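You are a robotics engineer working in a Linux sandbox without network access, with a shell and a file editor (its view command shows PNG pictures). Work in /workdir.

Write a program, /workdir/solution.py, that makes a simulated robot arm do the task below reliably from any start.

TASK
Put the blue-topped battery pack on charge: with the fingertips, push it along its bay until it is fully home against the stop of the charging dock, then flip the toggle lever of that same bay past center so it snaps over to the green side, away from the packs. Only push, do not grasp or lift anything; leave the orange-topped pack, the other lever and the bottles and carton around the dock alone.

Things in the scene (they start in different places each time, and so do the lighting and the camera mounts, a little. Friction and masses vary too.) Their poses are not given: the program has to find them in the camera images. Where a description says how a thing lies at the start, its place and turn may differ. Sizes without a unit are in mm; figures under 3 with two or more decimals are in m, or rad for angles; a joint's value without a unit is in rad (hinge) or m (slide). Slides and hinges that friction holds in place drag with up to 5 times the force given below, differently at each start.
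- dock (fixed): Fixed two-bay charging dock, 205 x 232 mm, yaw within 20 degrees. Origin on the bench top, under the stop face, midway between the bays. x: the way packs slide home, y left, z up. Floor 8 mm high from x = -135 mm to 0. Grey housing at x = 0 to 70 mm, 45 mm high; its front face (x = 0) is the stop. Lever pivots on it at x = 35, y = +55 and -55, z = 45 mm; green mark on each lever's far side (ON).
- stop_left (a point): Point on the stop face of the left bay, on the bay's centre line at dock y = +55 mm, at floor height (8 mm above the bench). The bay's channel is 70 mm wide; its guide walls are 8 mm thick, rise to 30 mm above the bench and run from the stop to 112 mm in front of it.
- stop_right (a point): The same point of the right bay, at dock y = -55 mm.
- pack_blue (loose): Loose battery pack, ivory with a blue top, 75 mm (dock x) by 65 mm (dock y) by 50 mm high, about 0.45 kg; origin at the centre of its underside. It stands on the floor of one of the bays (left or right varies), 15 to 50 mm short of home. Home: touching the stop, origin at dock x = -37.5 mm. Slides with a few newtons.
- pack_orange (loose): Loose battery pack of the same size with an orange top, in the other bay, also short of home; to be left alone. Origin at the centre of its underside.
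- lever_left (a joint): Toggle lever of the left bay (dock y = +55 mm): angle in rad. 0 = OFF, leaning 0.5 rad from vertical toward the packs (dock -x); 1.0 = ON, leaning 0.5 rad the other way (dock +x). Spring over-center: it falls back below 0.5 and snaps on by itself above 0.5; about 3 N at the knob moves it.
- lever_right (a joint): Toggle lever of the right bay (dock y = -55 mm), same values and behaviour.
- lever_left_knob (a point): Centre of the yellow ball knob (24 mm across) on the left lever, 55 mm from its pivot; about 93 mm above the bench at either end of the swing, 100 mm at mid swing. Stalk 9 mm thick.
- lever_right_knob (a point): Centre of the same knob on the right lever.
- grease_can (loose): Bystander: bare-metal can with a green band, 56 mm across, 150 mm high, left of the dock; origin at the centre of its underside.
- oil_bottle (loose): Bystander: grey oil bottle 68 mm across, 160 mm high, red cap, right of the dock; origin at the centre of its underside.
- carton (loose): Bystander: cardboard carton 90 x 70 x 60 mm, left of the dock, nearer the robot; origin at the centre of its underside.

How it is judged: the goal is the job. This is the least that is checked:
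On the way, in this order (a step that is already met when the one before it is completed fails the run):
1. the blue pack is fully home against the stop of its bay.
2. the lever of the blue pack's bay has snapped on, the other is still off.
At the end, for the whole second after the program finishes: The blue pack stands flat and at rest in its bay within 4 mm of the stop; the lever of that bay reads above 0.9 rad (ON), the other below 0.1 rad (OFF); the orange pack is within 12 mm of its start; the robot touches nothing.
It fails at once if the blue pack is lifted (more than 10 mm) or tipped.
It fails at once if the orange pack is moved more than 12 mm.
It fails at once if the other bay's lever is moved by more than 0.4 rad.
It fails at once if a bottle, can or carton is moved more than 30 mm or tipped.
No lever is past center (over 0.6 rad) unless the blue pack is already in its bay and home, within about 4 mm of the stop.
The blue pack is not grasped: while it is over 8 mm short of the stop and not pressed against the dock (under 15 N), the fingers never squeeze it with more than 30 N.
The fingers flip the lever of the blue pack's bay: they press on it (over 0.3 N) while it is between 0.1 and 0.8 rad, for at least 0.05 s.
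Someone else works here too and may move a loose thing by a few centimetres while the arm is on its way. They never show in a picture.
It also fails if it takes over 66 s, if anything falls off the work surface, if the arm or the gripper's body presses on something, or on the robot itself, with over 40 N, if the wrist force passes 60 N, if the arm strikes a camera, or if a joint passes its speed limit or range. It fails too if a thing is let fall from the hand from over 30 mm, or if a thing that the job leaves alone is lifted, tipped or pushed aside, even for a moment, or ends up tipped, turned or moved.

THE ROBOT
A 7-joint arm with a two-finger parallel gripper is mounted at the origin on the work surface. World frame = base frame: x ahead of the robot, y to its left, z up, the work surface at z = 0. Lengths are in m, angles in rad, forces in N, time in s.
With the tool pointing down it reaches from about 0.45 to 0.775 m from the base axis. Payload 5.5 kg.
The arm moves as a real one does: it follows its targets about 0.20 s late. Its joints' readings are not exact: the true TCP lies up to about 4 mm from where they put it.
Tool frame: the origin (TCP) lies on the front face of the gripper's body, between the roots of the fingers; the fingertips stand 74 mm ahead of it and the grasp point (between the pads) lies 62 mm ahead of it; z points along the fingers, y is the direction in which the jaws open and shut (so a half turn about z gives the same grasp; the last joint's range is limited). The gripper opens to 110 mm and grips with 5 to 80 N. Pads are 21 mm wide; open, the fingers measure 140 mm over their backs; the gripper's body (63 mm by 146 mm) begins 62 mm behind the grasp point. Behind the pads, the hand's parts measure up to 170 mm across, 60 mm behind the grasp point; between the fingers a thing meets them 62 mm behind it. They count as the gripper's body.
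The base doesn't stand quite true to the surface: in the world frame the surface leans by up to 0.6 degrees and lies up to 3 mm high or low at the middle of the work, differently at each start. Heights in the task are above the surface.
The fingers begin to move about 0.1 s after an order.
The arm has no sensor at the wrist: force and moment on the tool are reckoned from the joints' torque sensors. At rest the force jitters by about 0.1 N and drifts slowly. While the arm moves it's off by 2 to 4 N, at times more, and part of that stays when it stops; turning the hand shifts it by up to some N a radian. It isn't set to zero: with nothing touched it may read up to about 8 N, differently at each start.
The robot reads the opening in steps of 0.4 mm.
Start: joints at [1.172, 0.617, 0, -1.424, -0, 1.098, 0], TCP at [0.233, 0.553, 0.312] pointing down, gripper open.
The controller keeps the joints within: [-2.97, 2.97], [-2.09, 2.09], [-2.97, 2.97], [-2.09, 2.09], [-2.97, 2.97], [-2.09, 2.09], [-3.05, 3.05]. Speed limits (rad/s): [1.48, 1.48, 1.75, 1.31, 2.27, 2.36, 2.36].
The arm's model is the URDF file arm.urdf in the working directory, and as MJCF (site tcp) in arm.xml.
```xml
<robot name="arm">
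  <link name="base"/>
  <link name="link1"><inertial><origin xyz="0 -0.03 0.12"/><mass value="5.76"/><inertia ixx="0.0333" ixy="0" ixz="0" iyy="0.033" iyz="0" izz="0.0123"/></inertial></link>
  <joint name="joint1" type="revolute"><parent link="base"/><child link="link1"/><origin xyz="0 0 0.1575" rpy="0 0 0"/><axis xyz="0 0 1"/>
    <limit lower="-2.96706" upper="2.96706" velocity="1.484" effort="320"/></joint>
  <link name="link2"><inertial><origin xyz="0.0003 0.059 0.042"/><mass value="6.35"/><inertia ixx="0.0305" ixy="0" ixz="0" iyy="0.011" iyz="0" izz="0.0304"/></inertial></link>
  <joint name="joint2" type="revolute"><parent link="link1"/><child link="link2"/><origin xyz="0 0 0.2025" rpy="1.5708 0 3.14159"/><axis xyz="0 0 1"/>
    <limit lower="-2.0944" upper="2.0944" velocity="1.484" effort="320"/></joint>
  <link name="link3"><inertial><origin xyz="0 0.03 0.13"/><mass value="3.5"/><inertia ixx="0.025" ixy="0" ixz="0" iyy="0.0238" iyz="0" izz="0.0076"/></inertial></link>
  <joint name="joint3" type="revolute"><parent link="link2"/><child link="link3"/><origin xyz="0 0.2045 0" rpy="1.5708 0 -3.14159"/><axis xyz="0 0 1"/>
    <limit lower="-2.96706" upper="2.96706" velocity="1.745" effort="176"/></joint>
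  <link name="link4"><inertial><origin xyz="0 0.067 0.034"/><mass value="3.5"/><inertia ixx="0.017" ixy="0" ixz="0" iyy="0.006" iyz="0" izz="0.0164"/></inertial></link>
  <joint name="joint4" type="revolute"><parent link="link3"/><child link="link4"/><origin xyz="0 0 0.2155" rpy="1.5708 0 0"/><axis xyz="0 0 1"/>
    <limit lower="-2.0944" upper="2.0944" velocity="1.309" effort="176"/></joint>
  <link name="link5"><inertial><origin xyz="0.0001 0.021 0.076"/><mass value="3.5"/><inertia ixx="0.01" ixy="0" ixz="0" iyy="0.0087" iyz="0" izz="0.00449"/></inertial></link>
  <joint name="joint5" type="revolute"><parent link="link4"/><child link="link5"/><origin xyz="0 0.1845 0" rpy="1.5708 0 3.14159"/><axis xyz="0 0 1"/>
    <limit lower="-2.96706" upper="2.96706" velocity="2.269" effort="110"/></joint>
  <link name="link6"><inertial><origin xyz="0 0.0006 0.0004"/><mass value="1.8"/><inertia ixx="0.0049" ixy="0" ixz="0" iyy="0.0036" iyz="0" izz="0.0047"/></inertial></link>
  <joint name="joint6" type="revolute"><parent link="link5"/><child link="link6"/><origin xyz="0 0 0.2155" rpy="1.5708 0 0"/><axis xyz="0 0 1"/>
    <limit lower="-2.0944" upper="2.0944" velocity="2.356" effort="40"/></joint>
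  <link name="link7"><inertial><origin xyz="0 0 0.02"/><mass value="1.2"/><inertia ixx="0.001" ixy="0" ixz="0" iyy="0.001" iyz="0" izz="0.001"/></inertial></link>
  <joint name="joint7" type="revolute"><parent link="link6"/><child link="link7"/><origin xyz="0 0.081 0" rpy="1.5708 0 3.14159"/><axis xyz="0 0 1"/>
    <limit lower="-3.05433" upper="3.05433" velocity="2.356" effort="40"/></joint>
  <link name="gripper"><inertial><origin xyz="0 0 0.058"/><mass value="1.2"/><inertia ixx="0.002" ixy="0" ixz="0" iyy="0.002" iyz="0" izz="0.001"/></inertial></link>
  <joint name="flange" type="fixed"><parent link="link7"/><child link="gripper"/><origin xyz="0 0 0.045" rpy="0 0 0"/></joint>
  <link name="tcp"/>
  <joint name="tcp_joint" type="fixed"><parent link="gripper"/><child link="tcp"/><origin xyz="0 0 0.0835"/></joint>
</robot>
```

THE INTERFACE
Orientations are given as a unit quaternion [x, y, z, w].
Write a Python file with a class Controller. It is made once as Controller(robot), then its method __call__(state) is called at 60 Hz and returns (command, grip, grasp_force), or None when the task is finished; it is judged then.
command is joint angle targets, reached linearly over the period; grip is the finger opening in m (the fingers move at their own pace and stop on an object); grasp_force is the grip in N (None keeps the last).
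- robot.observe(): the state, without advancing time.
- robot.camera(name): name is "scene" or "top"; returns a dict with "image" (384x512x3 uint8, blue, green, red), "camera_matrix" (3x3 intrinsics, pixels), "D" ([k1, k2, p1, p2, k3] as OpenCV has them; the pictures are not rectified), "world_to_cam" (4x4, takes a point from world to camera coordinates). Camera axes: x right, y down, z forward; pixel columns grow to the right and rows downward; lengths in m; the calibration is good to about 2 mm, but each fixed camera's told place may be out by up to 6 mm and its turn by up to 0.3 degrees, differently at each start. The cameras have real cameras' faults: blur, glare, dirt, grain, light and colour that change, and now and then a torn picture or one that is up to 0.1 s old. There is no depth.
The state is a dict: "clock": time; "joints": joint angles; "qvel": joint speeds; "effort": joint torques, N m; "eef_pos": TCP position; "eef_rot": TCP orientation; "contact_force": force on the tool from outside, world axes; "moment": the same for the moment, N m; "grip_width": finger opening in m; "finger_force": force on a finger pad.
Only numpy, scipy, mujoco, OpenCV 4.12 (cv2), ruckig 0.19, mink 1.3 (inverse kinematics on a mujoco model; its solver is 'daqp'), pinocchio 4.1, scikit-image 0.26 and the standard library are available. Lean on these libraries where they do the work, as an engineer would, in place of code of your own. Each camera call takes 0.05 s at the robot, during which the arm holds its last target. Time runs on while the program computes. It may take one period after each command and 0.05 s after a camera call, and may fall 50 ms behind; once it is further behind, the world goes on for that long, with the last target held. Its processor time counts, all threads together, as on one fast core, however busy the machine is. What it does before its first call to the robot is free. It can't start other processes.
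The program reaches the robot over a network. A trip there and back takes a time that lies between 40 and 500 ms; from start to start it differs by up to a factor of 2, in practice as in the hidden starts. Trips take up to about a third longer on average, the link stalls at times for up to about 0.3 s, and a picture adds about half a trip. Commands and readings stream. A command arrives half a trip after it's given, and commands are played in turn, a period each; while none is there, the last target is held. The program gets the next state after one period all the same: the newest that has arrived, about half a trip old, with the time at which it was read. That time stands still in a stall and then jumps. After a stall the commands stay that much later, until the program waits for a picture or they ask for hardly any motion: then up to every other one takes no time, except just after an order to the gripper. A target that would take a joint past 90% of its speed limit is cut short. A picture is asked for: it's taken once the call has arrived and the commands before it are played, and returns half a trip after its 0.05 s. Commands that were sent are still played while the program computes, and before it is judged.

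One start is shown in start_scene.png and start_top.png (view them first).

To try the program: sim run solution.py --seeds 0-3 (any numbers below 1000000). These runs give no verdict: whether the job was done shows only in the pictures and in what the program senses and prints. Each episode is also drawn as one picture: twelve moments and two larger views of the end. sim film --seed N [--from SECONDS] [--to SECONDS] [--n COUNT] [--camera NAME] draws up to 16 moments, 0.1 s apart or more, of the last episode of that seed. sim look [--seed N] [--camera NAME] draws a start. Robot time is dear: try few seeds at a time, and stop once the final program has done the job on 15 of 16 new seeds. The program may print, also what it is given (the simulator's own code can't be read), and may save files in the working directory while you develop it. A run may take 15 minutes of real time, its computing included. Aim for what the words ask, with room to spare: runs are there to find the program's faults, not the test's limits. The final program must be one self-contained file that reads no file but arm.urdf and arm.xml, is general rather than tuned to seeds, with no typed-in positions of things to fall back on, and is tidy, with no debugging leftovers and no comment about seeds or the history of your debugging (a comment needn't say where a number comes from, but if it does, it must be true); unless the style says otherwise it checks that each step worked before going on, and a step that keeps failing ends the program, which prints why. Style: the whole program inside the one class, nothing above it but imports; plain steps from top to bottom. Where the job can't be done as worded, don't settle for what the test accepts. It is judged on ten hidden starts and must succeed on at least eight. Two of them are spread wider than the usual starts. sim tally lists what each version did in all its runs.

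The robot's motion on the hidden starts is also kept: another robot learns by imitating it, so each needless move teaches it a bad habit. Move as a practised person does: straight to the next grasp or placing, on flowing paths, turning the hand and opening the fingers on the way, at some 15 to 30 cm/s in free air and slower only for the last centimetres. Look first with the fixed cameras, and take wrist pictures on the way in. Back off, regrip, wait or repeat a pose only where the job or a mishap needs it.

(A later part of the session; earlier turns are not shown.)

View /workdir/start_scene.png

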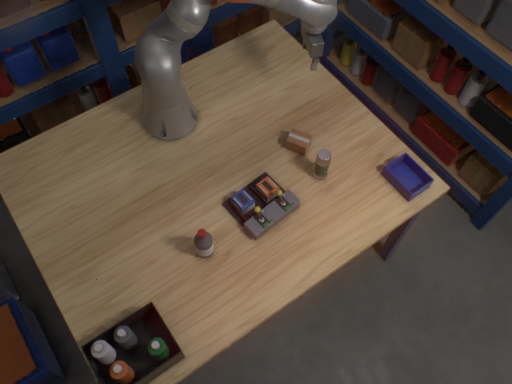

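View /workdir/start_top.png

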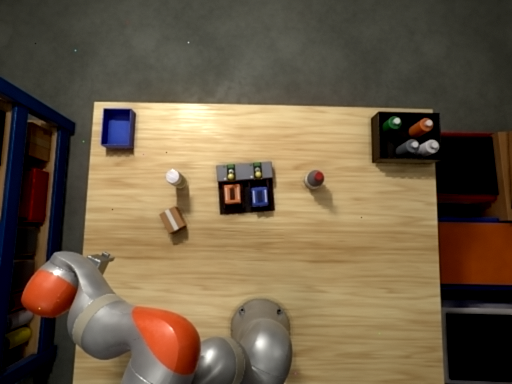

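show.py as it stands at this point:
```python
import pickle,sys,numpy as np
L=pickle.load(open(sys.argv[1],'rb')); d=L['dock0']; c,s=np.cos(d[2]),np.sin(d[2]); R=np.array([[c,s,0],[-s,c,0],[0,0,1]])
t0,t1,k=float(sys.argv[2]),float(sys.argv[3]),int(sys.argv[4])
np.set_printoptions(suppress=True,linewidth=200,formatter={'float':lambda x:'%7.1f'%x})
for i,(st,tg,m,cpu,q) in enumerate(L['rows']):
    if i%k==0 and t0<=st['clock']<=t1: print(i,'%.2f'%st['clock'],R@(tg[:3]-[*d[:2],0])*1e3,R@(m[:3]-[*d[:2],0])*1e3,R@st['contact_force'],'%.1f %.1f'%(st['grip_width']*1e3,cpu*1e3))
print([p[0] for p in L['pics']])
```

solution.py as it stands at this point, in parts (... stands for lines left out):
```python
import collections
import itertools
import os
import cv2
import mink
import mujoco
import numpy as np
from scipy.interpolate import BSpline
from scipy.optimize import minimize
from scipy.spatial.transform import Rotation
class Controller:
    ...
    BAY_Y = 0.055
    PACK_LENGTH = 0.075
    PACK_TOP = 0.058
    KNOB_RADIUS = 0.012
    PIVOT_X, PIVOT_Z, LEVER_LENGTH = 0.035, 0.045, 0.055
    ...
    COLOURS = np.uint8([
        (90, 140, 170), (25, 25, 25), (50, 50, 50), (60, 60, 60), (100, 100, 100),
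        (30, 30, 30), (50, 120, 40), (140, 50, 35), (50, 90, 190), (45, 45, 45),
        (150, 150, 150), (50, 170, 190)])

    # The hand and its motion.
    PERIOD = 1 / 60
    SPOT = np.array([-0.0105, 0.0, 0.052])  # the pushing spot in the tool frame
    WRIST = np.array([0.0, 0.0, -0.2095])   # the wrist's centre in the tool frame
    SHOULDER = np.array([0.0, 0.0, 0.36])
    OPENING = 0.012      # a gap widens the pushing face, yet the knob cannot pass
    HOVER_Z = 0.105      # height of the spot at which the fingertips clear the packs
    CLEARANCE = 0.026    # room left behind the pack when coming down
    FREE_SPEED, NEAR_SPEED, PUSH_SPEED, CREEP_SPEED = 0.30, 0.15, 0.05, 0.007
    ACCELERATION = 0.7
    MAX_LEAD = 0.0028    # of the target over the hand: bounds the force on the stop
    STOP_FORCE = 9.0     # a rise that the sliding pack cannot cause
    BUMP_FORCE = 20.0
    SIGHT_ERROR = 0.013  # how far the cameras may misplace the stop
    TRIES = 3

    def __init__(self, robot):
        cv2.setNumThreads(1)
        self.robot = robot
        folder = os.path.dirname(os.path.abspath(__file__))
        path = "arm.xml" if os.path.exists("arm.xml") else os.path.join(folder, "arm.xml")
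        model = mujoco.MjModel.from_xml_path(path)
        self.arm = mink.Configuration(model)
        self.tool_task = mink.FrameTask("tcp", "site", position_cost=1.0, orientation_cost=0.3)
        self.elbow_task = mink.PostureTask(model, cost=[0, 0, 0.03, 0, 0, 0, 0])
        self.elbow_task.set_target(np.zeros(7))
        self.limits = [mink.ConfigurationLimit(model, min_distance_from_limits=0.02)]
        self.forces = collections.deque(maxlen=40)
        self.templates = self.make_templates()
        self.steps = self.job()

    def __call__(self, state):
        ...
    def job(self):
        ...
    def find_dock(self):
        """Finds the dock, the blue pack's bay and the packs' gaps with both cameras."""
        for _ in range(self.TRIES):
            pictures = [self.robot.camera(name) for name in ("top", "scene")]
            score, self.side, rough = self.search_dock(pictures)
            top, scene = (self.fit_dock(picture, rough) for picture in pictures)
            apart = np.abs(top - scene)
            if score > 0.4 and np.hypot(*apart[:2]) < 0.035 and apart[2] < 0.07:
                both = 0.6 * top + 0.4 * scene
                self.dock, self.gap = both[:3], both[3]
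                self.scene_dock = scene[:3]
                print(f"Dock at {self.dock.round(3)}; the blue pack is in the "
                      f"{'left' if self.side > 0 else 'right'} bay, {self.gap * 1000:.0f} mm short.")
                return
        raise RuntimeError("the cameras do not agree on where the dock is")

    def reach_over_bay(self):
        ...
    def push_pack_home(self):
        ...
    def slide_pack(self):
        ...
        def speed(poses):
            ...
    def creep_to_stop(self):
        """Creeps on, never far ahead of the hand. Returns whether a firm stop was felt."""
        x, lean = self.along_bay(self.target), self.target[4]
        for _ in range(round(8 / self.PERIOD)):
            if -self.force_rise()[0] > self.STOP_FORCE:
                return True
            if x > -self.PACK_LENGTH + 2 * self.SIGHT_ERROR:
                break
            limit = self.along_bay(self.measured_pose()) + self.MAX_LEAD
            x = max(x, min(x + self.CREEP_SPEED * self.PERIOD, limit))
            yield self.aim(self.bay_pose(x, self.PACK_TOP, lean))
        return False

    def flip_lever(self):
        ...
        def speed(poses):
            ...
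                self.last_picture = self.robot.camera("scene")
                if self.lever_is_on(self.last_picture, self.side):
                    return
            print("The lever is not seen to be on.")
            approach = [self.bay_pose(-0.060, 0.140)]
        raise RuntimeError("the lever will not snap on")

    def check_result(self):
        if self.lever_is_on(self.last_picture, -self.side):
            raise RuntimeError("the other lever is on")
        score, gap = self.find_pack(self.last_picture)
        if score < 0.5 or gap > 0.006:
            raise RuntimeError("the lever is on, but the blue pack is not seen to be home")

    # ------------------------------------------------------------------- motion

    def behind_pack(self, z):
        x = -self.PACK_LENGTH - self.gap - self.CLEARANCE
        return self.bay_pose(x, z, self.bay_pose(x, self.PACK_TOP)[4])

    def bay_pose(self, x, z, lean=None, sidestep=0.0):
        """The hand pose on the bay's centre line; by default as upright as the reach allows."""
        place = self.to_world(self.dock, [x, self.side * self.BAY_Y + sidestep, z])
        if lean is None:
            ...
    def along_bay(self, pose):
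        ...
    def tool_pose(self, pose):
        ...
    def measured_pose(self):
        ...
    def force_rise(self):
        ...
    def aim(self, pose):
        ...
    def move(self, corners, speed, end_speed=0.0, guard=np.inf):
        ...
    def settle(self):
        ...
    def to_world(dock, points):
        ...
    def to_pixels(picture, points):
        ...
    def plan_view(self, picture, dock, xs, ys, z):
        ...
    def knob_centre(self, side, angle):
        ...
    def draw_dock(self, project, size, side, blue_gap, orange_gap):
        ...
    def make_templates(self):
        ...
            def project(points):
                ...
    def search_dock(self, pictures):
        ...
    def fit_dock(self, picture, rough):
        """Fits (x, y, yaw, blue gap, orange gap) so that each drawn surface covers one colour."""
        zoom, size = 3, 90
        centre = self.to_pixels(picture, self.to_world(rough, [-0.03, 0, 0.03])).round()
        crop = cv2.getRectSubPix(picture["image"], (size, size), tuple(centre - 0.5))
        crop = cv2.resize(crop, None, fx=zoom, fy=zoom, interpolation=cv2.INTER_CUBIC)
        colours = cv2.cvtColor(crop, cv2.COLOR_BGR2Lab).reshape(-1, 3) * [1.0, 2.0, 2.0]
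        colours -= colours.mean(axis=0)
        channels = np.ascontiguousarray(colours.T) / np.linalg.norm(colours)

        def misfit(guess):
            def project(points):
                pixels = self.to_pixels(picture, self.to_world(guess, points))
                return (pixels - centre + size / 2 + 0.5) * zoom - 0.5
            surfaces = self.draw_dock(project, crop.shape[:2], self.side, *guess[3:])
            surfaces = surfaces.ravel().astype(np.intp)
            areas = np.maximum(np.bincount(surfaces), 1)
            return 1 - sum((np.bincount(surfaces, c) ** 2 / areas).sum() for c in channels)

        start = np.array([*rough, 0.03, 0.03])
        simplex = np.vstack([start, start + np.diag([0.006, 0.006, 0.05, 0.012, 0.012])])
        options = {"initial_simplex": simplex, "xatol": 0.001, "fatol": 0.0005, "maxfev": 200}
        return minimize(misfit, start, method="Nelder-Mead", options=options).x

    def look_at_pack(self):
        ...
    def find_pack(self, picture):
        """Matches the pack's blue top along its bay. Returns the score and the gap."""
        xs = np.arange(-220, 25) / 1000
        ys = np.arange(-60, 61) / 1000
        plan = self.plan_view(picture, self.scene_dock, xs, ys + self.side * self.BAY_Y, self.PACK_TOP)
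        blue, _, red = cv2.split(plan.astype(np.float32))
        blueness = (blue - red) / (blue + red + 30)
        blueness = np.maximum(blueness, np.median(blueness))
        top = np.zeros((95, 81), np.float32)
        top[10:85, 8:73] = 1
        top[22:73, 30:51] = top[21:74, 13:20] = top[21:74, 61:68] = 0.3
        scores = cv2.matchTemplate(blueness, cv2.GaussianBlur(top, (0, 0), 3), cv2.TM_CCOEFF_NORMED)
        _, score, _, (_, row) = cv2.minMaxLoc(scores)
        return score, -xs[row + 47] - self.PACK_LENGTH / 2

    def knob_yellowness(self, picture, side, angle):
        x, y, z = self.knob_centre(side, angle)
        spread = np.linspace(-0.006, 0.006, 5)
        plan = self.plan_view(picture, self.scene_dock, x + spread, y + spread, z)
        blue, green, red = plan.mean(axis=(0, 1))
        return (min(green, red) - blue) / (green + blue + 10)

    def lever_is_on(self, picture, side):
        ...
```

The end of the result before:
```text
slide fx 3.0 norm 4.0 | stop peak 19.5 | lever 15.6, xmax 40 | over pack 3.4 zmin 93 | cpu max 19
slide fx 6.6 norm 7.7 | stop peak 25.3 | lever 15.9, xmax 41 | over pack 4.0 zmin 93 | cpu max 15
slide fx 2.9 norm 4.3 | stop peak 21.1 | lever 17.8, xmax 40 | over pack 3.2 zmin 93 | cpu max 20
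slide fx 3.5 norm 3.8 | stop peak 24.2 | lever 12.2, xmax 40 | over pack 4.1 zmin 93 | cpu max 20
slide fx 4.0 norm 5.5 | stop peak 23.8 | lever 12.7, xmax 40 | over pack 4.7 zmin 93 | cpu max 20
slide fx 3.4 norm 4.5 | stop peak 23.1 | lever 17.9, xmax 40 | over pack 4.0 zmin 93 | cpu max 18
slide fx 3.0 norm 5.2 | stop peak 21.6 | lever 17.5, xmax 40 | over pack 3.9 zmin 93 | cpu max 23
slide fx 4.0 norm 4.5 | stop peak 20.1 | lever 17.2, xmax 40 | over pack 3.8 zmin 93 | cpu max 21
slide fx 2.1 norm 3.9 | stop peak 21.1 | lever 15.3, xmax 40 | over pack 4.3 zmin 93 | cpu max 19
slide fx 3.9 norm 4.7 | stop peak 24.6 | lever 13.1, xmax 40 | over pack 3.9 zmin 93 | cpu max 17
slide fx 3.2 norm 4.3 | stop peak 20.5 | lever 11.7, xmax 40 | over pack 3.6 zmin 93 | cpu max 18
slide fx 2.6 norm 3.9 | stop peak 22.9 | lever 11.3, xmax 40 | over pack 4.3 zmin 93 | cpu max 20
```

```bash
cd /workdir; python show.py logs/1799214022226714757.pkl 5.1 7 3 | cut -c1-110; python - <<'E'
s=open('solution.py').read()
s=s.replace('''        colours = cv2.cvtColor(crop, cv2.COLOR_BGR2Lab).reshape(-1, 3) * [1.0, 2.0, 2.0]''','''        # Hue counts for more than brightness, which shadows change.
        colours = cv2.cvtColor(crop, cv2.COLOR_BGR2Lab).reshape(-1, 3) * [1.0, 4.0, 4.0]''')
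s=s.replace("SPOT = np.array([-0.0105, 0.0, 0.052])","SPOT = np.array([-0.0145, 0.0, 0.052])").replace("SIGHT_ERROR = 0.013","SIGHT_ERROR = 0.011").replace("CLEARANCE = 0.026","CLEARANCE = 0.024")
s=s.replace('''            if -self.force_rise()[0] > self.STOP_FORCE:
                return True
''','''            limit = self.along_bay(self.measured_pose()) + self.MAX_LEAD
            # Until the hand has slowed down, its first knock on the pack may still be felt.
            arriving = x > limit + 0.002
            if -self.force_rise()[0] > self.STOP_FORCE * (1.6 if arriving else 1.0):
                return True
''').replace('''                break
            limit = self.along_bay(self.measured_pose()) + self.MAX_LEAD
''','''                break
''')
s=s.replace('''        folder = os.path.dirname(os.path.abspath(__file__))
        path = "arm.xml" if os.path.exists("arm.xml") else os.path.join(folder, "arm.xml")
        model = mujoco.MjModel.from_xml_path(path)
''','''        model = mujoco.MjModel.from_xml_path("arm.xml")
''').replace("import os\n","")
s=s.replace('''    def check_result(self):
''','''    def check_result(self):
        """Checks the other lever and the blue pack in the last picture."""
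''').replace('''    def behind_pack(self, z):
''','''    def behind_pack(self, z):
        """A hand pose behind the blue pack, already leaning as it must when down."""
''').replace('''    def knob_yellowness(self, picture, side, angle):
''','''    def knob_yellowness(self, picture, side, angle):
        """How yellow the picture is where the knob would be at this lever angle."""
''').replace("Finds the dock, the blue pack's bay and the packs' gaps with","Finds the dock, the blue pack's bay and its gap to the stop with")
s=s.replace('''        plan = self.plan_view(picture, self.scene_dock, xs, ys + self.side * self.BAY_Y, self.PACK_TOP)''','''        plan = self.plan_view(picture, self.scene_dock, xs, ys, self.PACK_TOP)''').replace("ys = np.arange(-60, 61) / 1000","ys = np.arange(-60, 61) / 1000 + self.side * self.BAY_Y")
s=s.replace('''        top = np.zeros((95, 81), np.float32)
''','''        # The pack's top at 1 mm a pixel, with its label and its two stripes.
        top = np.zeros((95, 81), np.float32)
''')
open('solution.py','w').write(s)
E
python kin.py | tail -14; sed -n 1,260p solution.py
```

```text
225 5.12 [ -100.5   -55.0    58.2] [ -119.5   -55.0    70.4] [    4.2    -7.2    -1.7] 11.8 0.0
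228 5.18 [  -98.0   -55.0    58.1] [ -117.3   -55.0    66.2] [    6.1    -7.3    -1.0] 11.8 0.0
231 5.23 [  -95.5   -55.0    58.1] [ -114.7   -55.0    63.7] [    4.5    -6.6    -1.0] 11.8 0.0
234 5.26 [  -93.0   -55.0    58.0] [ -113.4   -55.0    62.7] [    5.0    -5.6    -1.0] 11.8 0.7
237 5.32 [  -90.5   -55.0    58.0] [ -110.2   -55.0    61.0] [    4.8    -6.5     0.3] 11.8 0.0
240 5.38 [  -88.6   -55.0    58.0] [ -106.7   -55.0    59.7] [    5.5    -5.3    -0.3] 11.8 0.0
243 5.41 [  -88.0   -55.0    58.0] [ -105.4   -55.0    59.4] [    6.6    -6.5    -1.2] 11.8 0.0
246 5.45 [  -88.0   -55.0    58.0] [ -103.2   -55.0    59.0] [    4.5    -7.1    -2.2] 11.8 0.0
249 5.53 [  -88.0   -55.0    58.0] [  -99.4   -55.0    58.5] [    4.0    -7.3    -2.7] 11.8 1.0
252 5.58 [  -88.0   -55.0    58.0] [  -97.0   -55.0    58.3] [    2.6    -6.0     0.6] 11.8 0.0
255 5.63 [  -88.0   -55.0    58.0] [  -94.2   -55.0    58.2] [    2.3    -5.1     1.2] 11.8 0.0
258 5.68 [  -88.0   -55.0    58.0] [  -92.2   -55.0    58.1] [    2.6    -5.3     1.3] 11.8 0.0
261 5.73 [  -88.0   -55.0    58.0] [  -90.8   -55.0    58.1] [    1.7    -6.0     1.6] 11.8 0.0
264 5.78 [  -87.6   -55.0    58.0] [  -89.8   -55.0    58.0] [    1.6    -6.5     0.7] 11.8 0.0
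267 5.83 [  -87.3   -55.0    58.0] [  -89.3   -55.0    58.0] [    1.7    -5.8     1.6] 11.8 0.0
270 5.85 [  -86.9   -55.0    58.0] [  -89.0   -55.0    58.0] [    1.7    -5.1     1.8] 11.8 0.0
273 5.92 [  -86.6   -55.0    58.0] [  -88.6   -55.0    58.0] [    1.5    -5.4     2.9] 11.8 0.0
276 5.98 [  -86.2   -55.0    58.0] [  -88.3   -55.0    58.0] [    0.6    -5.5     2.2] 11.8 0.0
279 6.03 [  -85.9   -55.0    58.0] [  -88.1   -55.0    58.0] [    0.5    -4.5     2.4] 11.8 0.0
282 6.08 [  -85.5   -55.0    58.0] [  -87.8   -55.0    58.0] [    0.1    -5.1     2.2] 11.8 0.0
285 6.11 [  -85.2   -55.0    58.0] [  -87.7   -55.0    58.0] [    0.3    -5.5     2.0] 11.8 0.0
288 6.18 [  -84.8   -55.0    58.0] [  -87.2   -55.0    58.0] [    0.9    -5.4     2.3] 11.8 0.0
291 6.22 [  -84.5   -55.0    58.0] [  -87.0   -55.0    58.0] [    1.4    -5.5     2.0] 11.8 0.0
294 6.28 [  -84.1   -55.0    58.0] [  -86.6   -55.0    58.0] [    0.6    -6.8     0.4] 11.8 0.0
297 6.33 [  -83.8   -55.0    58.0] [  -86.3   -55.0    58.0] [    1.7    -6.2     0.8] 11.8 0.0
300 6.39 [  -83.4   -55.0    58.0] [  -85.9   -55.0    58.0] [    2.5    -6.0     2.0] 11.8 0.0
303 6.43 [  -83.1   -55.0    58.0] [  -85.6   -55.0    58.0] [    2.2    -6.1     1.6] 11.8 0.0
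306 6.47 [  -82.7   -55.0    58.0] [  -85.3   -55.0    58.0] [    2.2    -6.5     1.9] 11.8 0.0
309 6.52 [  -82.4   -55.0    58.0] [  -85.0   -55.0    58.0] [    2.3    -6.8     2.0] 11.8 0.0
312 6.58 [  -82.0   -55.0    58.0] [  -84.6   -55.0    58.0] [    2.2    -6.1     2.7] 11.8 0.0
315 6.62 [  -81.7   -55.0    58.0] [  -84.3   -55.0    58.0] [    3.1    -6.0     2.2] 11.8 1.1
318 6.68 [  -81.3   -55.0    58.0] [  -83.8   -55.0    58.0] [    2.3    -5.6     2.8] 11.8 0.0
321 6.72 [  -81.0   -55.0    58.0] [  -83.6   -55.0    58.0] [    2.4    -5.3     3.2] 11.8 0.0
324 6.76 [  -80.6   -55.0    58.0] [  -83.3   -55.0    58.0] [    2.5    -5.9     2.3] 11.8 0.0
327 6.83 [  -80.3   -55.0    58.0] [  -82.8   -55.0    58.0] [    0.5    -4.7     4.0] 11.8 0.9
330 6.88 [  -79.9   -55.0    58.0] [  -82.7   -55.0    58.0] [   -3.9    -5.0     9.0] 11.8 0.0
333 6.93 [  -84.0   -55.0    58.1] [  -82.7   -55.0    58.0] [   -8.9    -5.3    14.8] 11.8 0.0
336 6.98 [  -85.2   -55.0    58.6] [  -82.6   -55.0    58.0] [  -14.0    -4.5    19.2] 11.8 0.4
[0, 0, 182, 533]
The push did not end at the stop; backing off to look again.
The push did not end at the stop; backing off to look again.
Giving up: the blue pack will not go home
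26.0s err 0.0mm v 0.46 q4 -1.95 q6 0.49
The push did not end at the stop; backing off to look again.
The push did not end at the stop; backing off to look again.
The push did not end at the stop; backing off to look again.
Giving up: the blue pack will not go home
9.7s err 0.0mm v 1.86 q4 -1.95 q6 0.49
The lever is not seen to be on.
Done: the blue pack is home and its lever is on.
12.2s err 0.0mm v 0.54 q4 -1.95 q6 0.49
Done: the blue pack is home and its lever is on.
8.7s err 0.0mm v 0.53 q4 -1.86 q6 0.53
import collections
import itertools

import cv2
import mink
import mujoco
import numpy as np
from scipy.interpolate import BSpline
from scipy.optimize import minimize
from scipy.spatial.transform import Rotation


class Controller:
    """Pushes the blue pack home in its bay, then flips that bay's lever on.

    A dock pose is (x, y, yaw) in the world. A hand pose is (x, y, z, yaw, lean):
    the world place of the pushing spot on the fingers' leading face, the heading
    of the push, and how far the hand leans over in that heading.
    """

    # The dock and the packs, in the dock's frame.
    BAY_Y = 0.055
    PACK_LENGTH = 0.075
    PACK_TOP = 0.058
    KNOB_RADIUS = 0.012
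    PIVOT_X, PIVOT_Z, LEVER_LENGTH = 0.035, 0.045, 0.055

    # The surfaces of the dock's picture model, and their rough colours (BGR).
    (BENCH, FLOOR, PACK_SIDE, HOUSING_SIDE, HOUSING_TOP, PLATE, GREEN,
     BLUE, ORANGE, LABEL, STRIPE, KNOB) = range(12)
    COLOURS = np.uint8([
        (90, 140, 170), (25, 25, 25), (50, 50, 50), (60, 60, 60), (100, 100, 100),
        (30, 30, 30), (50, 120, 40), (140, 50, 35), (50, 90, 190), (45, 45, 45),
        (150, 150, 150), (50, 170, 190)])

    # The hand and its motion.
    PERIOD = 1 / 60
    SPOT = np.array([-0.0145, 0.0, 0.052])  # the pushing spot in the tool frame
    WRIST = np.array([0.0, 0.0, -0.2095])   # the wrist's centre in the tool frame
    SHOULDER = np.array([0.0, 0.0, 0.36])
    OPENING = 0.012      # a gap widens the pushing face, yet the knob cannot pass
    HOVER_Z = 0.105      # height of the spot at which the fingertips clear the packs
    CLEARANCE = 0.024    # room left behind the pack when coming down
    FREE_SPEED, NEAR_SPEED, PUSH_SPEED, CREEP_SPEED = 0.30, 0.15, 0.05, 0.007
    ACCELERATION = 0.7
    MAX_LEAD = 0.0028    # of the target over the hand: bounds the force on the stop
    STOP_FORCE = 9.0     # a rise that the sliding pack cannot cause
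    BUMP_FORCE = 20.0
    SIGHT_ERROR = 0.011  # how far the cameras may misplace the stop
    TRIES = 3

    def __init__(self, robot):
        cv2.setNumThreads(1)
        self.robot = robot
        model = mujoco.MjModel.from_xml_path("arm.xml")
        self.arm = mink.Configuration(model)
        self.tool_task = mink.FrameTask("tcp", "site", position_cost=1.0, orientation_cost=0.3)
        self.elbow_task = mink.PostureTask(model, cost=[0, 0, 0.03, 0, 0, 0, 0])
        self.elbow_task.set_target(np.zeros(7))
        self.limits = [mink.ConfigurationLimit(model, min_distance_from_limits=0.02)]
        self.forces = collections.deque(maxlen=40)
        self.templates = self.make_templates()
        self.steps = self.job()

    def __call__(self, state):
        self.state = state
        self.forces.append(np.array(state["contact_force"]))
        try:
            joints = next(self.steps, None)
        except RuntimeError as reason:
            print(f"Giving up: {reason}")
            return None
        return None if joints is None else (joints, self.OPENING, 20.0)

    # ------------------------------------------------------------------ the job

    def job(self):
        self.arm.update(np.array(self.state["joints"]))
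        self.target = self.measured_pose()
        self.find_dock()
        yield from self.reach_over_bay()
        yield from self.push_pack_home()
        yield from self.flip_lever()
        self.check_result()
        print("Done: the blue pack is home and its lever is on.")

    def find_dock(self):
        """Finds the dock, the blue pack's bay and its gap to the stop with both cameras."""
        for _ in range(self.TRIES):
            pictures = [self.robot.camera(name) for name in ("top", "scene")]
            score, self.side, rough = self.search_dock(pictures)
            top, scene = (self.fit_dock(picture, rough) for picture in pictures)
            apart = np.abs(top - scene)
            if score > 0.4 and np.hypot(*apart[:2]) < 0.035 and apart[2] < 0.07:
                both = 0.6 * top + 0.4 * scene
                self.dock, self.gap = both[:3], both[3]
                self.scene_dock = scene[:3]
                print(f"Dock at {self.dock.round(3)}; the blue pack is in the "
                      f"{'left' if self.side > 0 else 'right'} bay, {self.gap * 1000:.0f} mm short.")
                return
        raise RuntimeError("the cameras do not agree on where the dock is")

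    def reach_over_bay(self):
        """Swings over to just behind the blue pack, staying high until near the dock."""
        start, hover = self.target, self.behind_pack(self.HOVER_Z)
        corners = []
        for share, drop in ((0.45, 0.015), (0.85, 0.03)):
            corner = start + share * (hover - start)
            # Keep to an arc around the base: the chord would pass inside the arm's reach.
            radius = (1 - share) * np.hypot(*start[:2]) + share * np.hypot(*hover[:2])
            corner[:2] *= radius / np.hypot(*corner[:2])
            corner[2] = start[2] - drop
            corners.append(corner)
        yield from self.move(corners + [hover], self.FREE_SPEED)

    def push_pack_home(self):
        """Slides the pack along its bay until the stop is felt where the stop should be."""
        for _ in range(self.TRIES):
            self.gap = self.look_at_pack()  # someone may have moved it meanwhile
            felt = (yield from self.slide_pack()) and (yield from self.creep_to_stop())
            hand = self.measured_pose()
            x, z, lean = self.along_bay(hand), hand[2], hand[4]
            yield self.aim(self.bay_pose(x - 0.001, z, lean))  # ease off at once
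            if felt and abs(x + self.PACK_LENGTH) < self.SIGHT_ERROR + 0.007:
                # The touch tells where the stop is better than the cameras do.
                self.dock[:2] = self.to_world(self.dock, [x + self.PACK_LENGTH, 0, 0])[:2]
                return
            print("The push did not end at the stop; backing off to look again.")
            yield from self.move([self.bay_pose(x - 0.015, z + 0.005, lean),
                                  self.bay_pose(x - 0.030, self.HOVER_Z + 0.03, lean)],
                                 self.NEAR_SPEED)
            yield from self.settle()
        raise RuntimeError("the blue pack will not go home")

    def slide_pack(self):
        """Curves down behind the pack and slides it nearly home. Returns False on a bump."""
        start = self.behind_pack(self.PACK_TOP)
        end = self.bay_pose(-self.PACK_LENGTH - self.SIGHT_ERROR, self.PACK_TOP)
        path = [self.behind_pack(self.HOVER_Z - 0.010), self.behind_pack(self.PACK_TOP + 0.006),
                start, end]

        def speed(poses):
            return np.interp(self.along_bay(poses) - self.along_bay(start),
                             [0.002, 0.014], [self.NEAR_SPEED, self.PUSH_SPEED])

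        return (yield from self.move(path, speed, self.CREEP_SPEED, self.BUMP_FORCE))

    def creep_to_stop(self):
        """Creeps on, never far ahead of the hand. Returns whether a firm stop was felt."""
        x, lean = self.along_bay(self.target), self.target[4]
        for _ in range(round(8 / self.PERIOD)):
            limit = self.along_bay(self.measured_pose()) + self.MAX_LEAD
            # Until the hand has slowed down, its first knock on the pack may still be felt.
            arriving = x > limit + 0.002
            if -self.force_rise()[0] > self.STOP_FORCE * (1.6 if arriving else 1.0):
                return True
            if x > -self.PACK_LENGTH + 2 * self.SIGHT_ERROR:
                break
            x = max(x, min(x + self.CREEP_SPEED * self.PERIOD, limit))
            yield self.aim(self.bay_pose(x, self.PACK_TOP, lean))
        return False

    def flip_lever(self):
        """Rises over the pack, pushes the knob through center, lifts away and checks by eye."""
        back, lean = -self.PACK_LENGTH - 0.014, self.target[4]
        approach = [self.bay_pose(back, self.PACK_TOP + 0.004, lean),
                    self.bay_pose(back, self.HOVER_Z + 0.010, lean)]

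        def speed(poses):
            return np.interp(self.along_bay(poses), [-0.035, -0.012, 0.005, 0.020],
                             [self.NEAR_SPEED, self.PUSH_SPEED, self.PUSH_SPEED, 0.08])

        for sidestep in (0.0, 0.012, -0.012):
            # The fingers rise with the knob's arc, so that friction does not hold it back.
            stroke = [(-0.050, 0.106), (-0.022, 0.091), (-0.008, 0.092), (0.008, 0.104),
                      (0.025, 0.106), (self.PIVOT_X + 0.008, 0.106)]
            yield from self.move(approach + [self.bay_pose(x, z, sidestep=sidestep)
                                             for x, z in stroke], speed)
            yield from self.move([self.bay_pose(0.020, 0.150), self.bay_pose(-0.040, 0.180)],
                                 self.FREE_SPEED)
            yield from self.settle()
            for _ in range(2):
                self.last_picture = self.robot.camera("scene")
                if self.lever_is_on(self.last_picture, self.side):
                    return
            print("The lever is not seen to be on.")
            approach = [self.bay_pose(-0.060, 0.140)]
        raise RuntimeError("the lever will not snap on")

    def check_result(self):
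        """Checks the other lever and the blue pack in the last picture."""
        if self.lever_is_on(self.last_picture, -self.side):
            raise RuntimeError("the other lever is on")
        score, gap = self.find_pack(self.last_picture)
        if score < 0.5 or gap > 0.006:
            raise RuntimeError("the lever is on, but the blue pack is not seen to be home")

    # ------------------------------------------------------------------- motion

    def behind_pack(self, z):
        """A hand pose behind the blue pack, already leaning as it must when down."""
        x = -self.PACK_LENGTH - self.gap - self.CLEARANCE
        return self.bay_pose(x, z, self.bay_pose(x, self.PACK_TOP)[4])

    def bay_pose(self, x, z, lean=None, sidestep=0.0):
        """The hand pose on the bay's centre line; by default as upright as the reach allows."""
        place = self.to_world(self.dock, [x, self.side * self.BAY_Y + sidestep, z])
        if lean is None:
            leans = np.linspace(-0.5, 0.7, 121)
            turns = Rotation.from_euler("ZY", [(self.dock[2], np.pi + a) for a in leans])
            wrists = place + turns.apply(self.WRIST - self.SPOT)
            reach = np.linalg.norm(wrists - self.SHOULDER, axis=1)
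            usable = leans[(reach > 0.427) & (reach < 0.80)]
            if not usable.size:
                raise RuntimeError("the dock is out of reach")
            lean = usable[np.abs(usable).argmin()]
        return np.array([*place, self.dock[2], lean])

    def along_bay(self, pose):
        return (pose[..., :2] - self.dock[:2]) @ [np.cos(self.dock[2]), np.sin(self.dock[2])]

    def tool_pose(self, pose):
        matrix = np.eye(4)
        matrix[:3, :3] = Rotation.from_euler("ZY", [pose[3], np.pi + pose[4]]).as_matrix()
        matrix[:3, 3] = pose[:3] - matrix[:3, :3] @ self.SPOT
        return matrix

    def measured_pose(self):
        turn = Rotation.from_quat(self.state["eef_rot"])
        ahead = turn.apply([-1, 0, 0])
        place = self.state["eef_pos"] + turn.apply(self.SPOT)
        return np.array([*place, np.arctan2(ahead[1], ahead[0]), -np.arcsin(ahead[2])])

    def force_rise(self):
        """The force on the hand less that of half a second ago, along the dock's axes."""
        rise = self.forces[-1] - np.median(list(self.forces)[:25], axis=0)
        return Rotation.from_euler("z", -self.dock[2]).apply(rise)

    def aim(self, pose):
        """Makes a hand pose the target and returns the joint angles for it."""
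        self.target = pose
        self.tool_task.set_target(mink.SE3.from_matrix(self.tool_pose(pose)))
        for _ in range(2):
            step = mink.solve_ik(self.arm, [self.tool_task, self.elbow_task], self.PERIOD,
                                 "daqp", damping=1e-6, limits=self.limits)
            self.arm.integrate_inplace(step, self.PERIOD)
        return self.arm.q

    def move(self, corners, speed, end_speed=0.0, guard=np.inf):
        """Follows a smooth curve that rounds the corners and ends at the last one.

        speed is a number or a function of the poses. Returns False if a force
        over guard cut the move short.
        """
        points = np.array([self.target, *corners])
        degree = min(3, len(corners))
        knots = np.pad(np.linspace(0, 1, len(points) - degree + 1), degree, "edge")
        poses = BSpline(knots, points, degree)(np.linspace(0, 1, 200))
        steps = np.diff(poses, axis=0) * [1, 1, 1, 0.2, 0.2]
        lengths = np.linalg.norm(steps, axis=1) + 1e-9
```

```bash
cd /workdir; python - <<'E'
s=open('solution.py').read()
s=s.replace('''        self.check_result()
        print("Done: the blue pack is home and its lever is on.")
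''','''        self.check_result()
''').replace('''is not seen to be home")
''','''is not seen to be home")
        print(f"Done: the lever is on and the blue pack is seen {gap * 1000:.1f} mm from the stop.")
''').replace('''                # The touch tells''','''                print(f"Stop felt {(x + self.PACK_LENGTH) * 1000:+.1f} mm from where it was seen.")
                # The touch tells''').replace("# a rise that the sliding pack cannot cause","# a rise well over the sliding pack's drag")
open('solution.py','w').write(s)
E
sim run solution.py --seeds 2000-2007 2>&1 | cut -c1-160
```

```text
seed 2000: ran (10.87 s, 0.5 s of it while the program computed)
  peaks (forces smoothed over 0.04 s; joint_speed as a share of its limit): {'wrist_N': 27.16, 'joint_speed': 0.43}
  printed:
    Dock at [0.621 0.061 0.007]; the blue pack is in the left bay, 28 mm short.
    Stop felt -3.9 mm from where it was seen.
    Done: the lever is on and the blue pack is seen -1.5 mm from the stop.
seed 2001: ran (12.83 s, 0.57 s of it while the program computed)
  peaks (forces smoothed over 0.04 s; joint_speed as a share of its limit): {'wrist_N': 23.96, 'joint_speed': 0.39}
  printed:
    Dock at [ 0.645 -0.122  0.295]; the blue pack is in the right bay, 41 mm short.
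    Stop felt -2.0 mm from where it was seen.
    Done: the lever is on and the blue pack is seen 0.5 mm from the stop.
seed 2002: ran (12.9 s, 0.6 s of it while the program computed)
  peaks (forces smoothed over 0.04 s; joint_speed as a share of its limit): {'wrist_N': 35.21, 'joint_speed': 0.4}
  printed:
    Dock at [ 0.622  0.14  -0.23 ]; the blue pack is in the right bay, 18 mm short.
    Stop felt +5.3 mm from where it was seen.
    Done: the lever is on and the blue pack is seen -0.5 mm from the stop.
seed 2003: ran (12.05 s, 0.57 s of it while the program computed)
  peaks (forces smoothed over 0.04 s; joint_speed as a share of its limit): {'wrist_N': 28.47, 'joint_speed': 0.42}
  printed:
    Dock at [ 0.538 -0.039  0.33 ]; the blue pack is in the left bay, 18 mm short.
    Stop felt +1.6 mm from where it was seen.
    Done: the lever is on and the blue pack is seen 0.5 mm from the stop.
seed 2004: ran (12.56 s, 0.48 s of it while the program computed)
  peaks (forces smoothed over 0.04 s; joint_speed as a share of its limit): {'wrist_N': 32.53, 'joint_speed': 0.43}
  printed:
    Dock at [ 0.627 -0.145  0.104]; the blue pack is in the right bay, 44 mm short.
    Stop felt -5.0 mm from where it was seen.
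    Done: the lever is on and the blue pack is seen -0.5 mm from the stop.
seed 2005: ran (12.17 s, 0.53 s of it while the program computed)
  peaks (forces smoothed over 0.04 s; joint_speed as a share of its limit): {'wrist_N': 32.9, 'joint_speed': 0.45}
  printed:
    Dock at [0.633 0.096 0.26 ]; the blue pack is in the left bay, 49 mm short.
    Stop felt -0.6 mm from where it was seen.
    Done: the lever is on and the blue pack is seen -0.5 mm from the stop.
seed 2006: ran (11.62 s, 0.57 s of it while the program computed)
  peaks (forces smoothed over 0.04 s; joint_speed as a share of its limit): {'wrist_N': 38.7, 'joint_speed': 0.42}
  printed:
    Dock at [ 0.656 -0.044 -0.097]; the blue pack is in the left bay, 40 mm short.
    Stop felt -6.6 mm from where it was seen.
    Done: the lever is on and the blue pack is seen -0.5 mm from the stop.
seed 2007: ran (12.33 s, 0.57 s of it while the program computed)
  peaks (forces smoothed over 0.04 s; joint_speed as a share of its limit): {'wrist_N': 35.94, 'joint_speed': 0.48}
  printed:
    Dock at [ 0.668 -0.008  0.115]; the blue pack is in the left bay, 40 mm short.
    Stop felt +0.3 mm from where it was seen.
    Done: the lever is on and the blue pack is seen 0.5 mm from the stop.
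seed 2000 drawn, picture: /workdir/pics/film_30_2000.png
seed 2001 drawn, picture: /workdir/pics/film_30_2001.png
seed 2002 drawn, picture: /workdir/pics/film_30_2002.png
seed 2003 drawn, picture: /workdir/pics/film_30_2003.png
seed 2004 drawn, picture: /workdir/pics/film_30_2004.png
seed 2005 drawn, picture: /workdir/pics/film_30_2005.png
seed 2006 drawn, picture: /workdir/pics/film_30_2006.png
seed 2007 drawn, picture: /workdir/pics/film_30_2007.png
8 run
```

```bash
cd /workdir; sim run solution.py --seeds 2008-2015 2>&1 | grep -v drawn | cut -c1-160; python - <<'E'
import cv2,glob,numpy as np
t=[];u=[]
for s in range(2000,2016):
    I=cv2.imread(glob.glob(f'/workdir/pics/film_*_{s}.png')[0]); e=I[675:,600:][130:330,170:470]; b=cv2.resize(I[:225,:300],(600,450),interpolation=cv2.INTER_CUBIC)[130:330,170:470]
    x=cv2.resize(np.vstack([b,e]),None,fx=1.5,fy=1.25,interpolation=cv2.INTER_CUBIC); cv2.putText(x,str(s),(5,20),0,.7,(0,255,255),2); t.append(x)
cv2.imwrite('/workdir/z.png',np.vstack([np.hstack(t[i:i+4]) for i in range(0,16,4)]))
E
```

View /workdir/z.png

```text
seed 2008: ran (11.91 s, 0.57 s of it while the program computed)
  peaks (forces smoothed over 0.04 s; joint_speed as a share of its limit): {'wrist_N': 25.72, 'joint_speed': 0.38}
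  printed:
    Dock at [ 0.631  0.152 -0.327]; the blue pack is in the right bay, 49 mm short.
    Stop felt -0.4 mm from where it was seen.
    Done: the lever is on and the blue pack is seen 0.5 mm from the stop.
seed 2009: ran (12.83 s, 0.61 s of it while the program computed)
  peaks (forces smoothed over 0.04 s; joint_speed as a share of its limit): {'wrist_N': 29.01, 'joint_speed': 0.37}
  printed:
    Dock at [ 0.542  0.141 -0.039]; the blue pack is in the right bay, 27 mm short.
    Stop felt +4.4 mm from where it was seen.
    Done: the lever is on and the blue pack is seen -0.5 mm from the stop.
seed 2010: ran (12.54 s, 0.43 s of it while the program computed)
  peaks (forces smoothed over 0.04 s; joint_speed as a share of its limit): {'wrist_N': 38.59, 'joint_speed': 0.4}
  printed:
    Dock at [ 0.566 -0.098 -0.169]; the blue pack is in the left bay, 23 mm short.
    Stop felt +2.7 mm from where it was seen.
    Done: the lever is on and the blue pack is seen 0.5 mm from the stop.
seed 2011: ran (11.86 s, 0.61 s of it while the program computed)
  peaks (forces smoothed over 0.04 s; joint_speed as a share of its limit): {'wrist_N': 31.35, 'joint_speed': 0.39}
  printed:
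    Dock at [ 0.532 -0.035 -0.17 ]; the blue pack is in the left bay, 29 mm short.
    Stop felt -4.5 mm from where it was seen.
    Done: the lever is on and the blue pack is seen 0.5 mm from the stop.
seed 2012: ran (13.95 s, 0.54 s of it while the program computed)
  peaks (forces smoothed over 0.04 s; joint_speed as a share of its limit): {'wrist_N': 39.53, 'joint_speed': 0.49}
  printed:
    Dock at [ 0.469 -0.198 -0.145]; the blue pack is in the right bay, 48 mm short.
    Stop felt +0.1 mm from where it was seen.
    Done: the lever is on and the blue pack is seen -1.5 mm from the stop.
seed 2013: ran (12.65 s, 0.49 s of it while the program computed)
  peaks (forces smoothed over 0.04 s; joint_speed as a share of its limit): {'wrist_N': 28.66, 'joint_speed': 0.44}
  printed:
    Dock at [ 0.523 -0.134  0.302]; the blue pack is in the right bay, 21 mm short.
    Stop felt -1.0 mm from where it was seen.
    Done: the lever is on and the blue pack is seen -0.5 mm from the stop.
seed 2014: ran (12.07 s, 0.55 s of it while the program computed)
  peaks (forces smoothed over 0.04 s; joint_speed as a share of its limit): {'wrist_N': 35.88, 'joint_speed': 0.4}
  printed:
    Dock at [0.583 0.069 0.019]; the blue pack is in the left bay, 22 mm short.
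    Stop felt +1.5 mm from where it was seen.
    Done: the lever is on and the blue pack is seen 0.5 mm from the stop.
seed 2015: ran (12.12 s, 0.53 s of it while the program computed)
  peaks (forces smoothed over 0.04 s; joint_speed as a share of its limit): {'wrist_N': 31.82, 'joint_speed': 0.42}
  printed:
    Dock at [ 0.642 -0.042  0.308]; the blue pack is in the left bay, 46 mm short.
    Stop felt -2.9 mm from where it was seen.
    Done: the lever is on and the blue pack is seen 0.5 mm from the stop.
8 run
```

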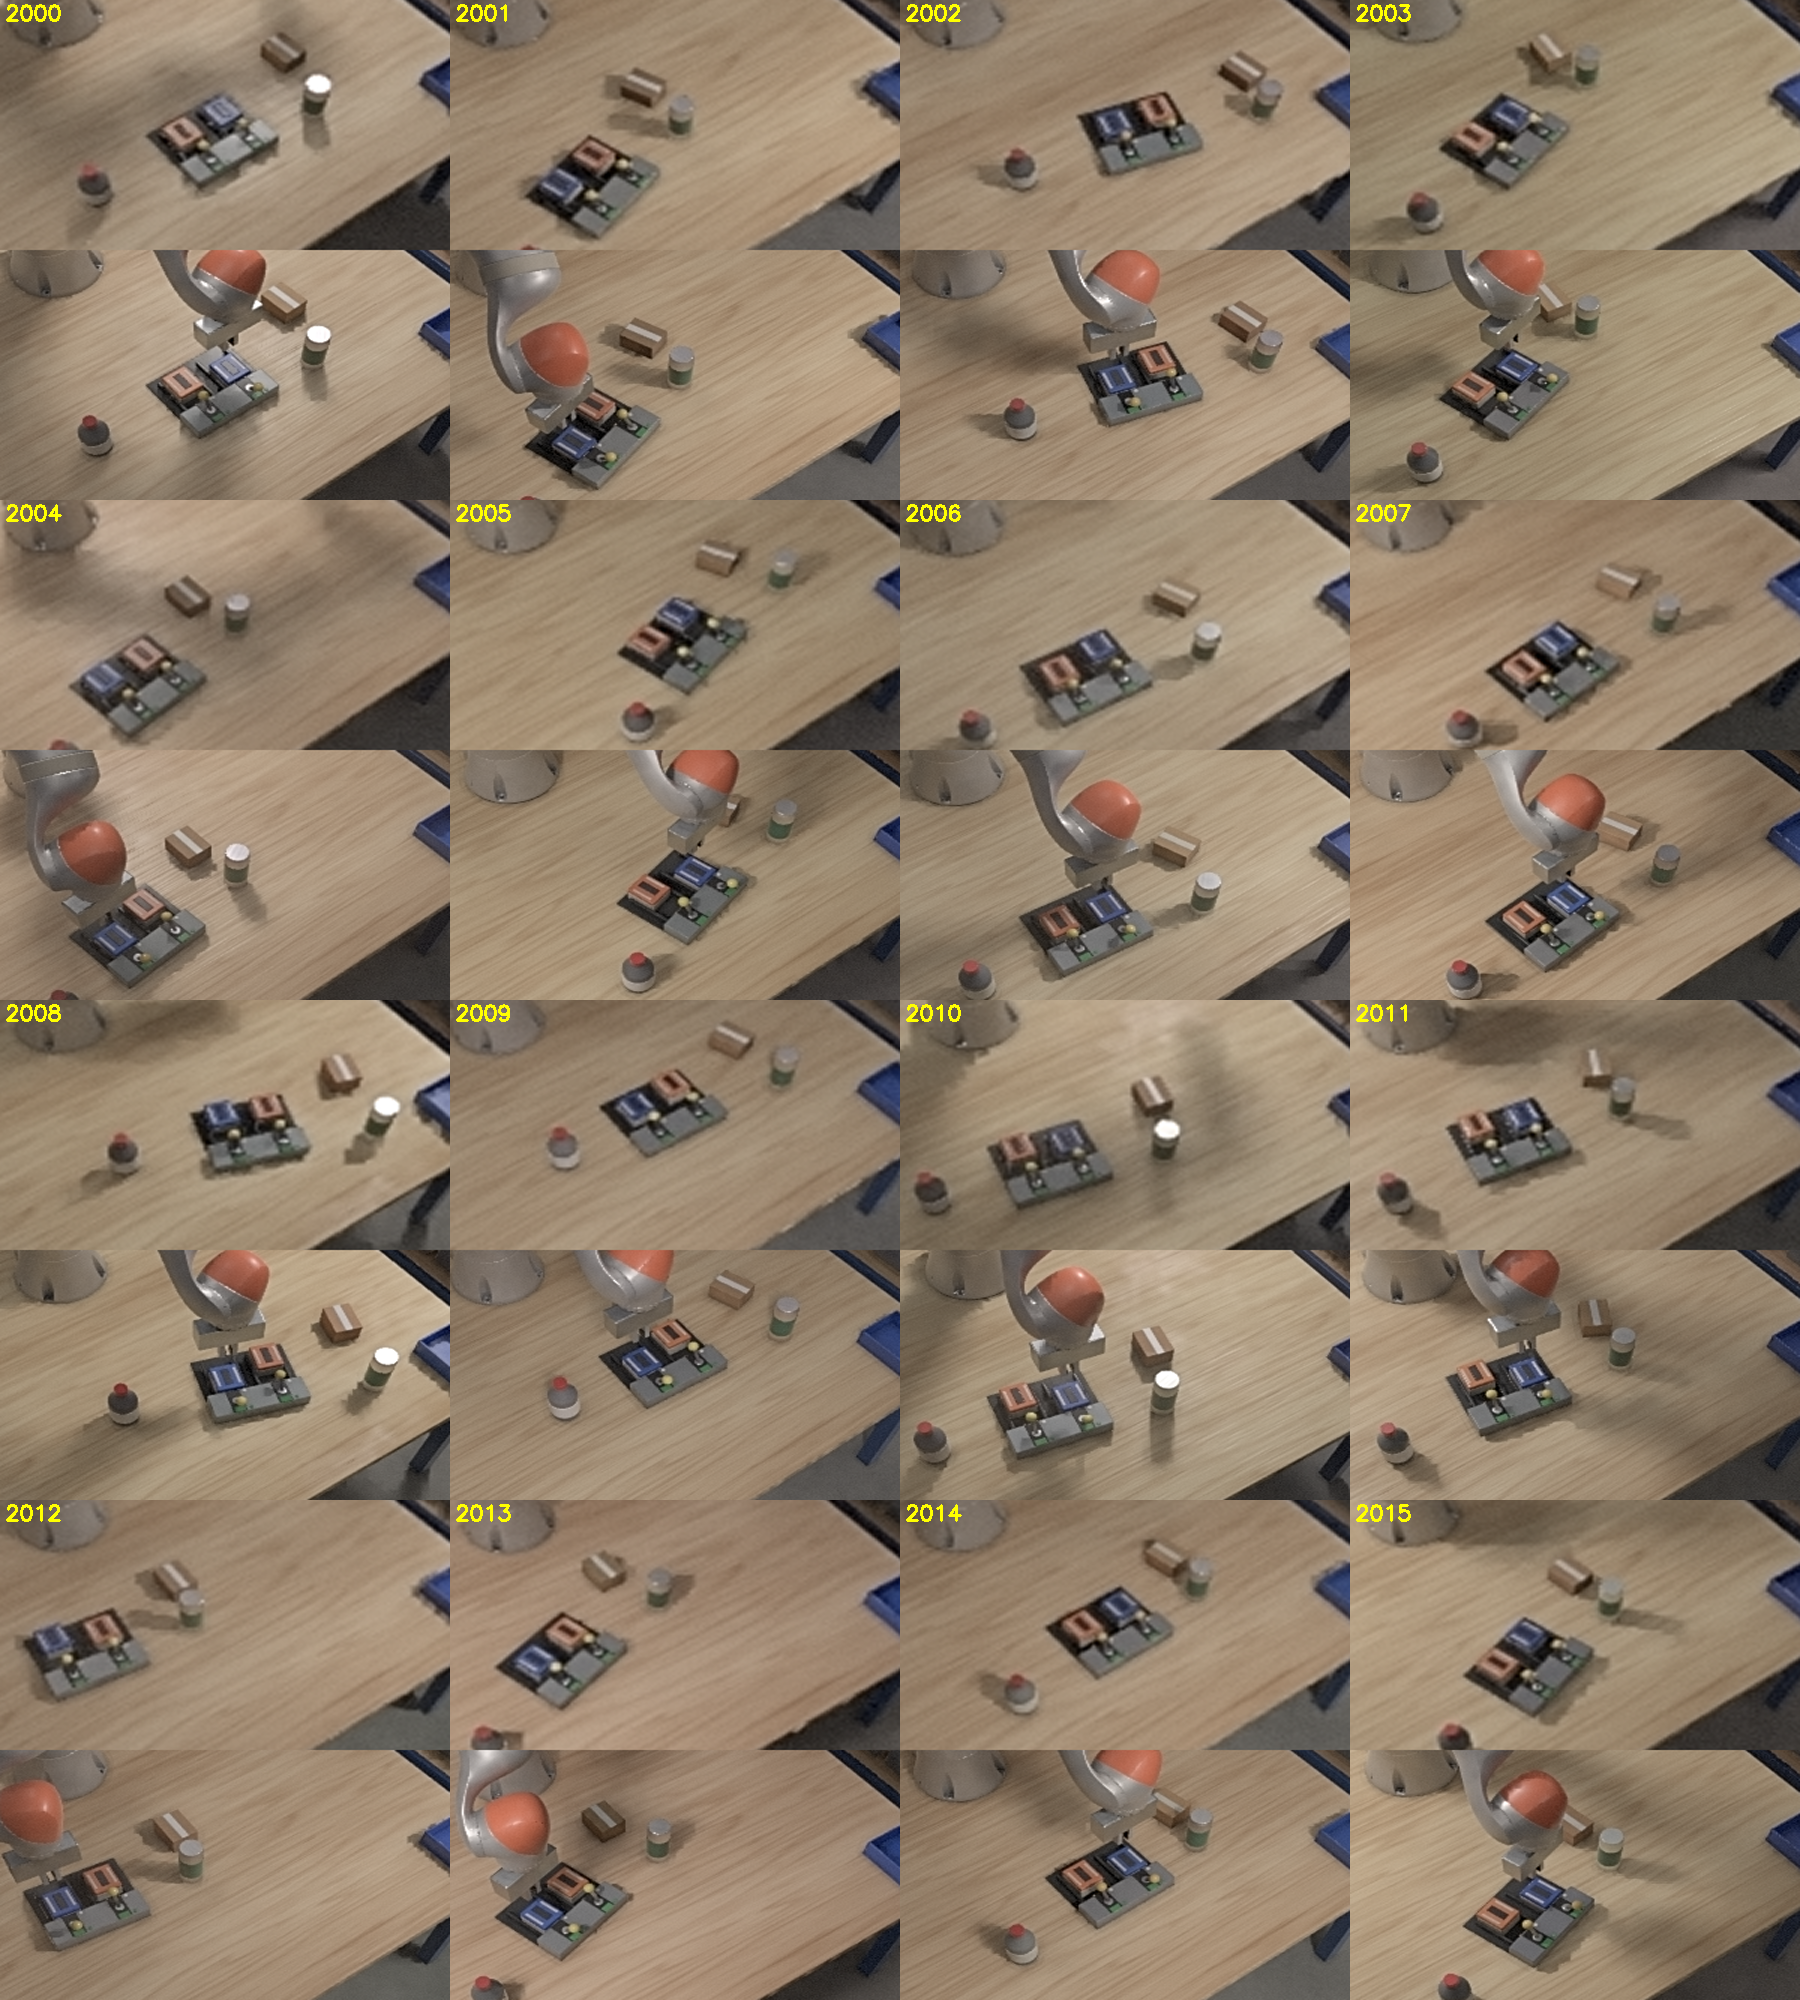

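```bash
cd /workdir; sim tally; rm -rf data logs old __pycache__ z*.png grab.py zoom.py tear.py proto.py off.py tail.py dev.py show.py pv.py kin.py diff.py fitv.py var.py fs.py; ls; grep -n -i -e seed -e debug solution.py; wc -l solution.py
```

```text
version 1, grab.py: 8 runs, on seeds 0-7; peak wrist force 0 N, highest fall 0 mm, largest shift of a thing to be left alone 0 mm
version 2, dev.py: 2 runs, on seeds 1,5; peak wrist force 60 N, highest fall 0 mm, largest shift of a thing to be left alone 0 mm
version 3, dev.py: 4 runs, on seeds 1-4; peak wrist force 32 N, highest fall 0 mm, largest shift of a thing to be left alone 0 mm
version 4, dev.py: 8 runs, on seeds 100-107; peak wrist force 37 N, highest fall 0 mm, largest shift of a thing to be left alone 0 mm
version 5, solution.py as it stands: 16 runs, on seeds 2000-2015; peak wrist force 40 N, highest fall 0 mm, largest shift of a thing to be left alone 0 mm
arm.urdf
arm.xml
pics
solution.py
start_scene.png
start_top.png
419 solution.py
```

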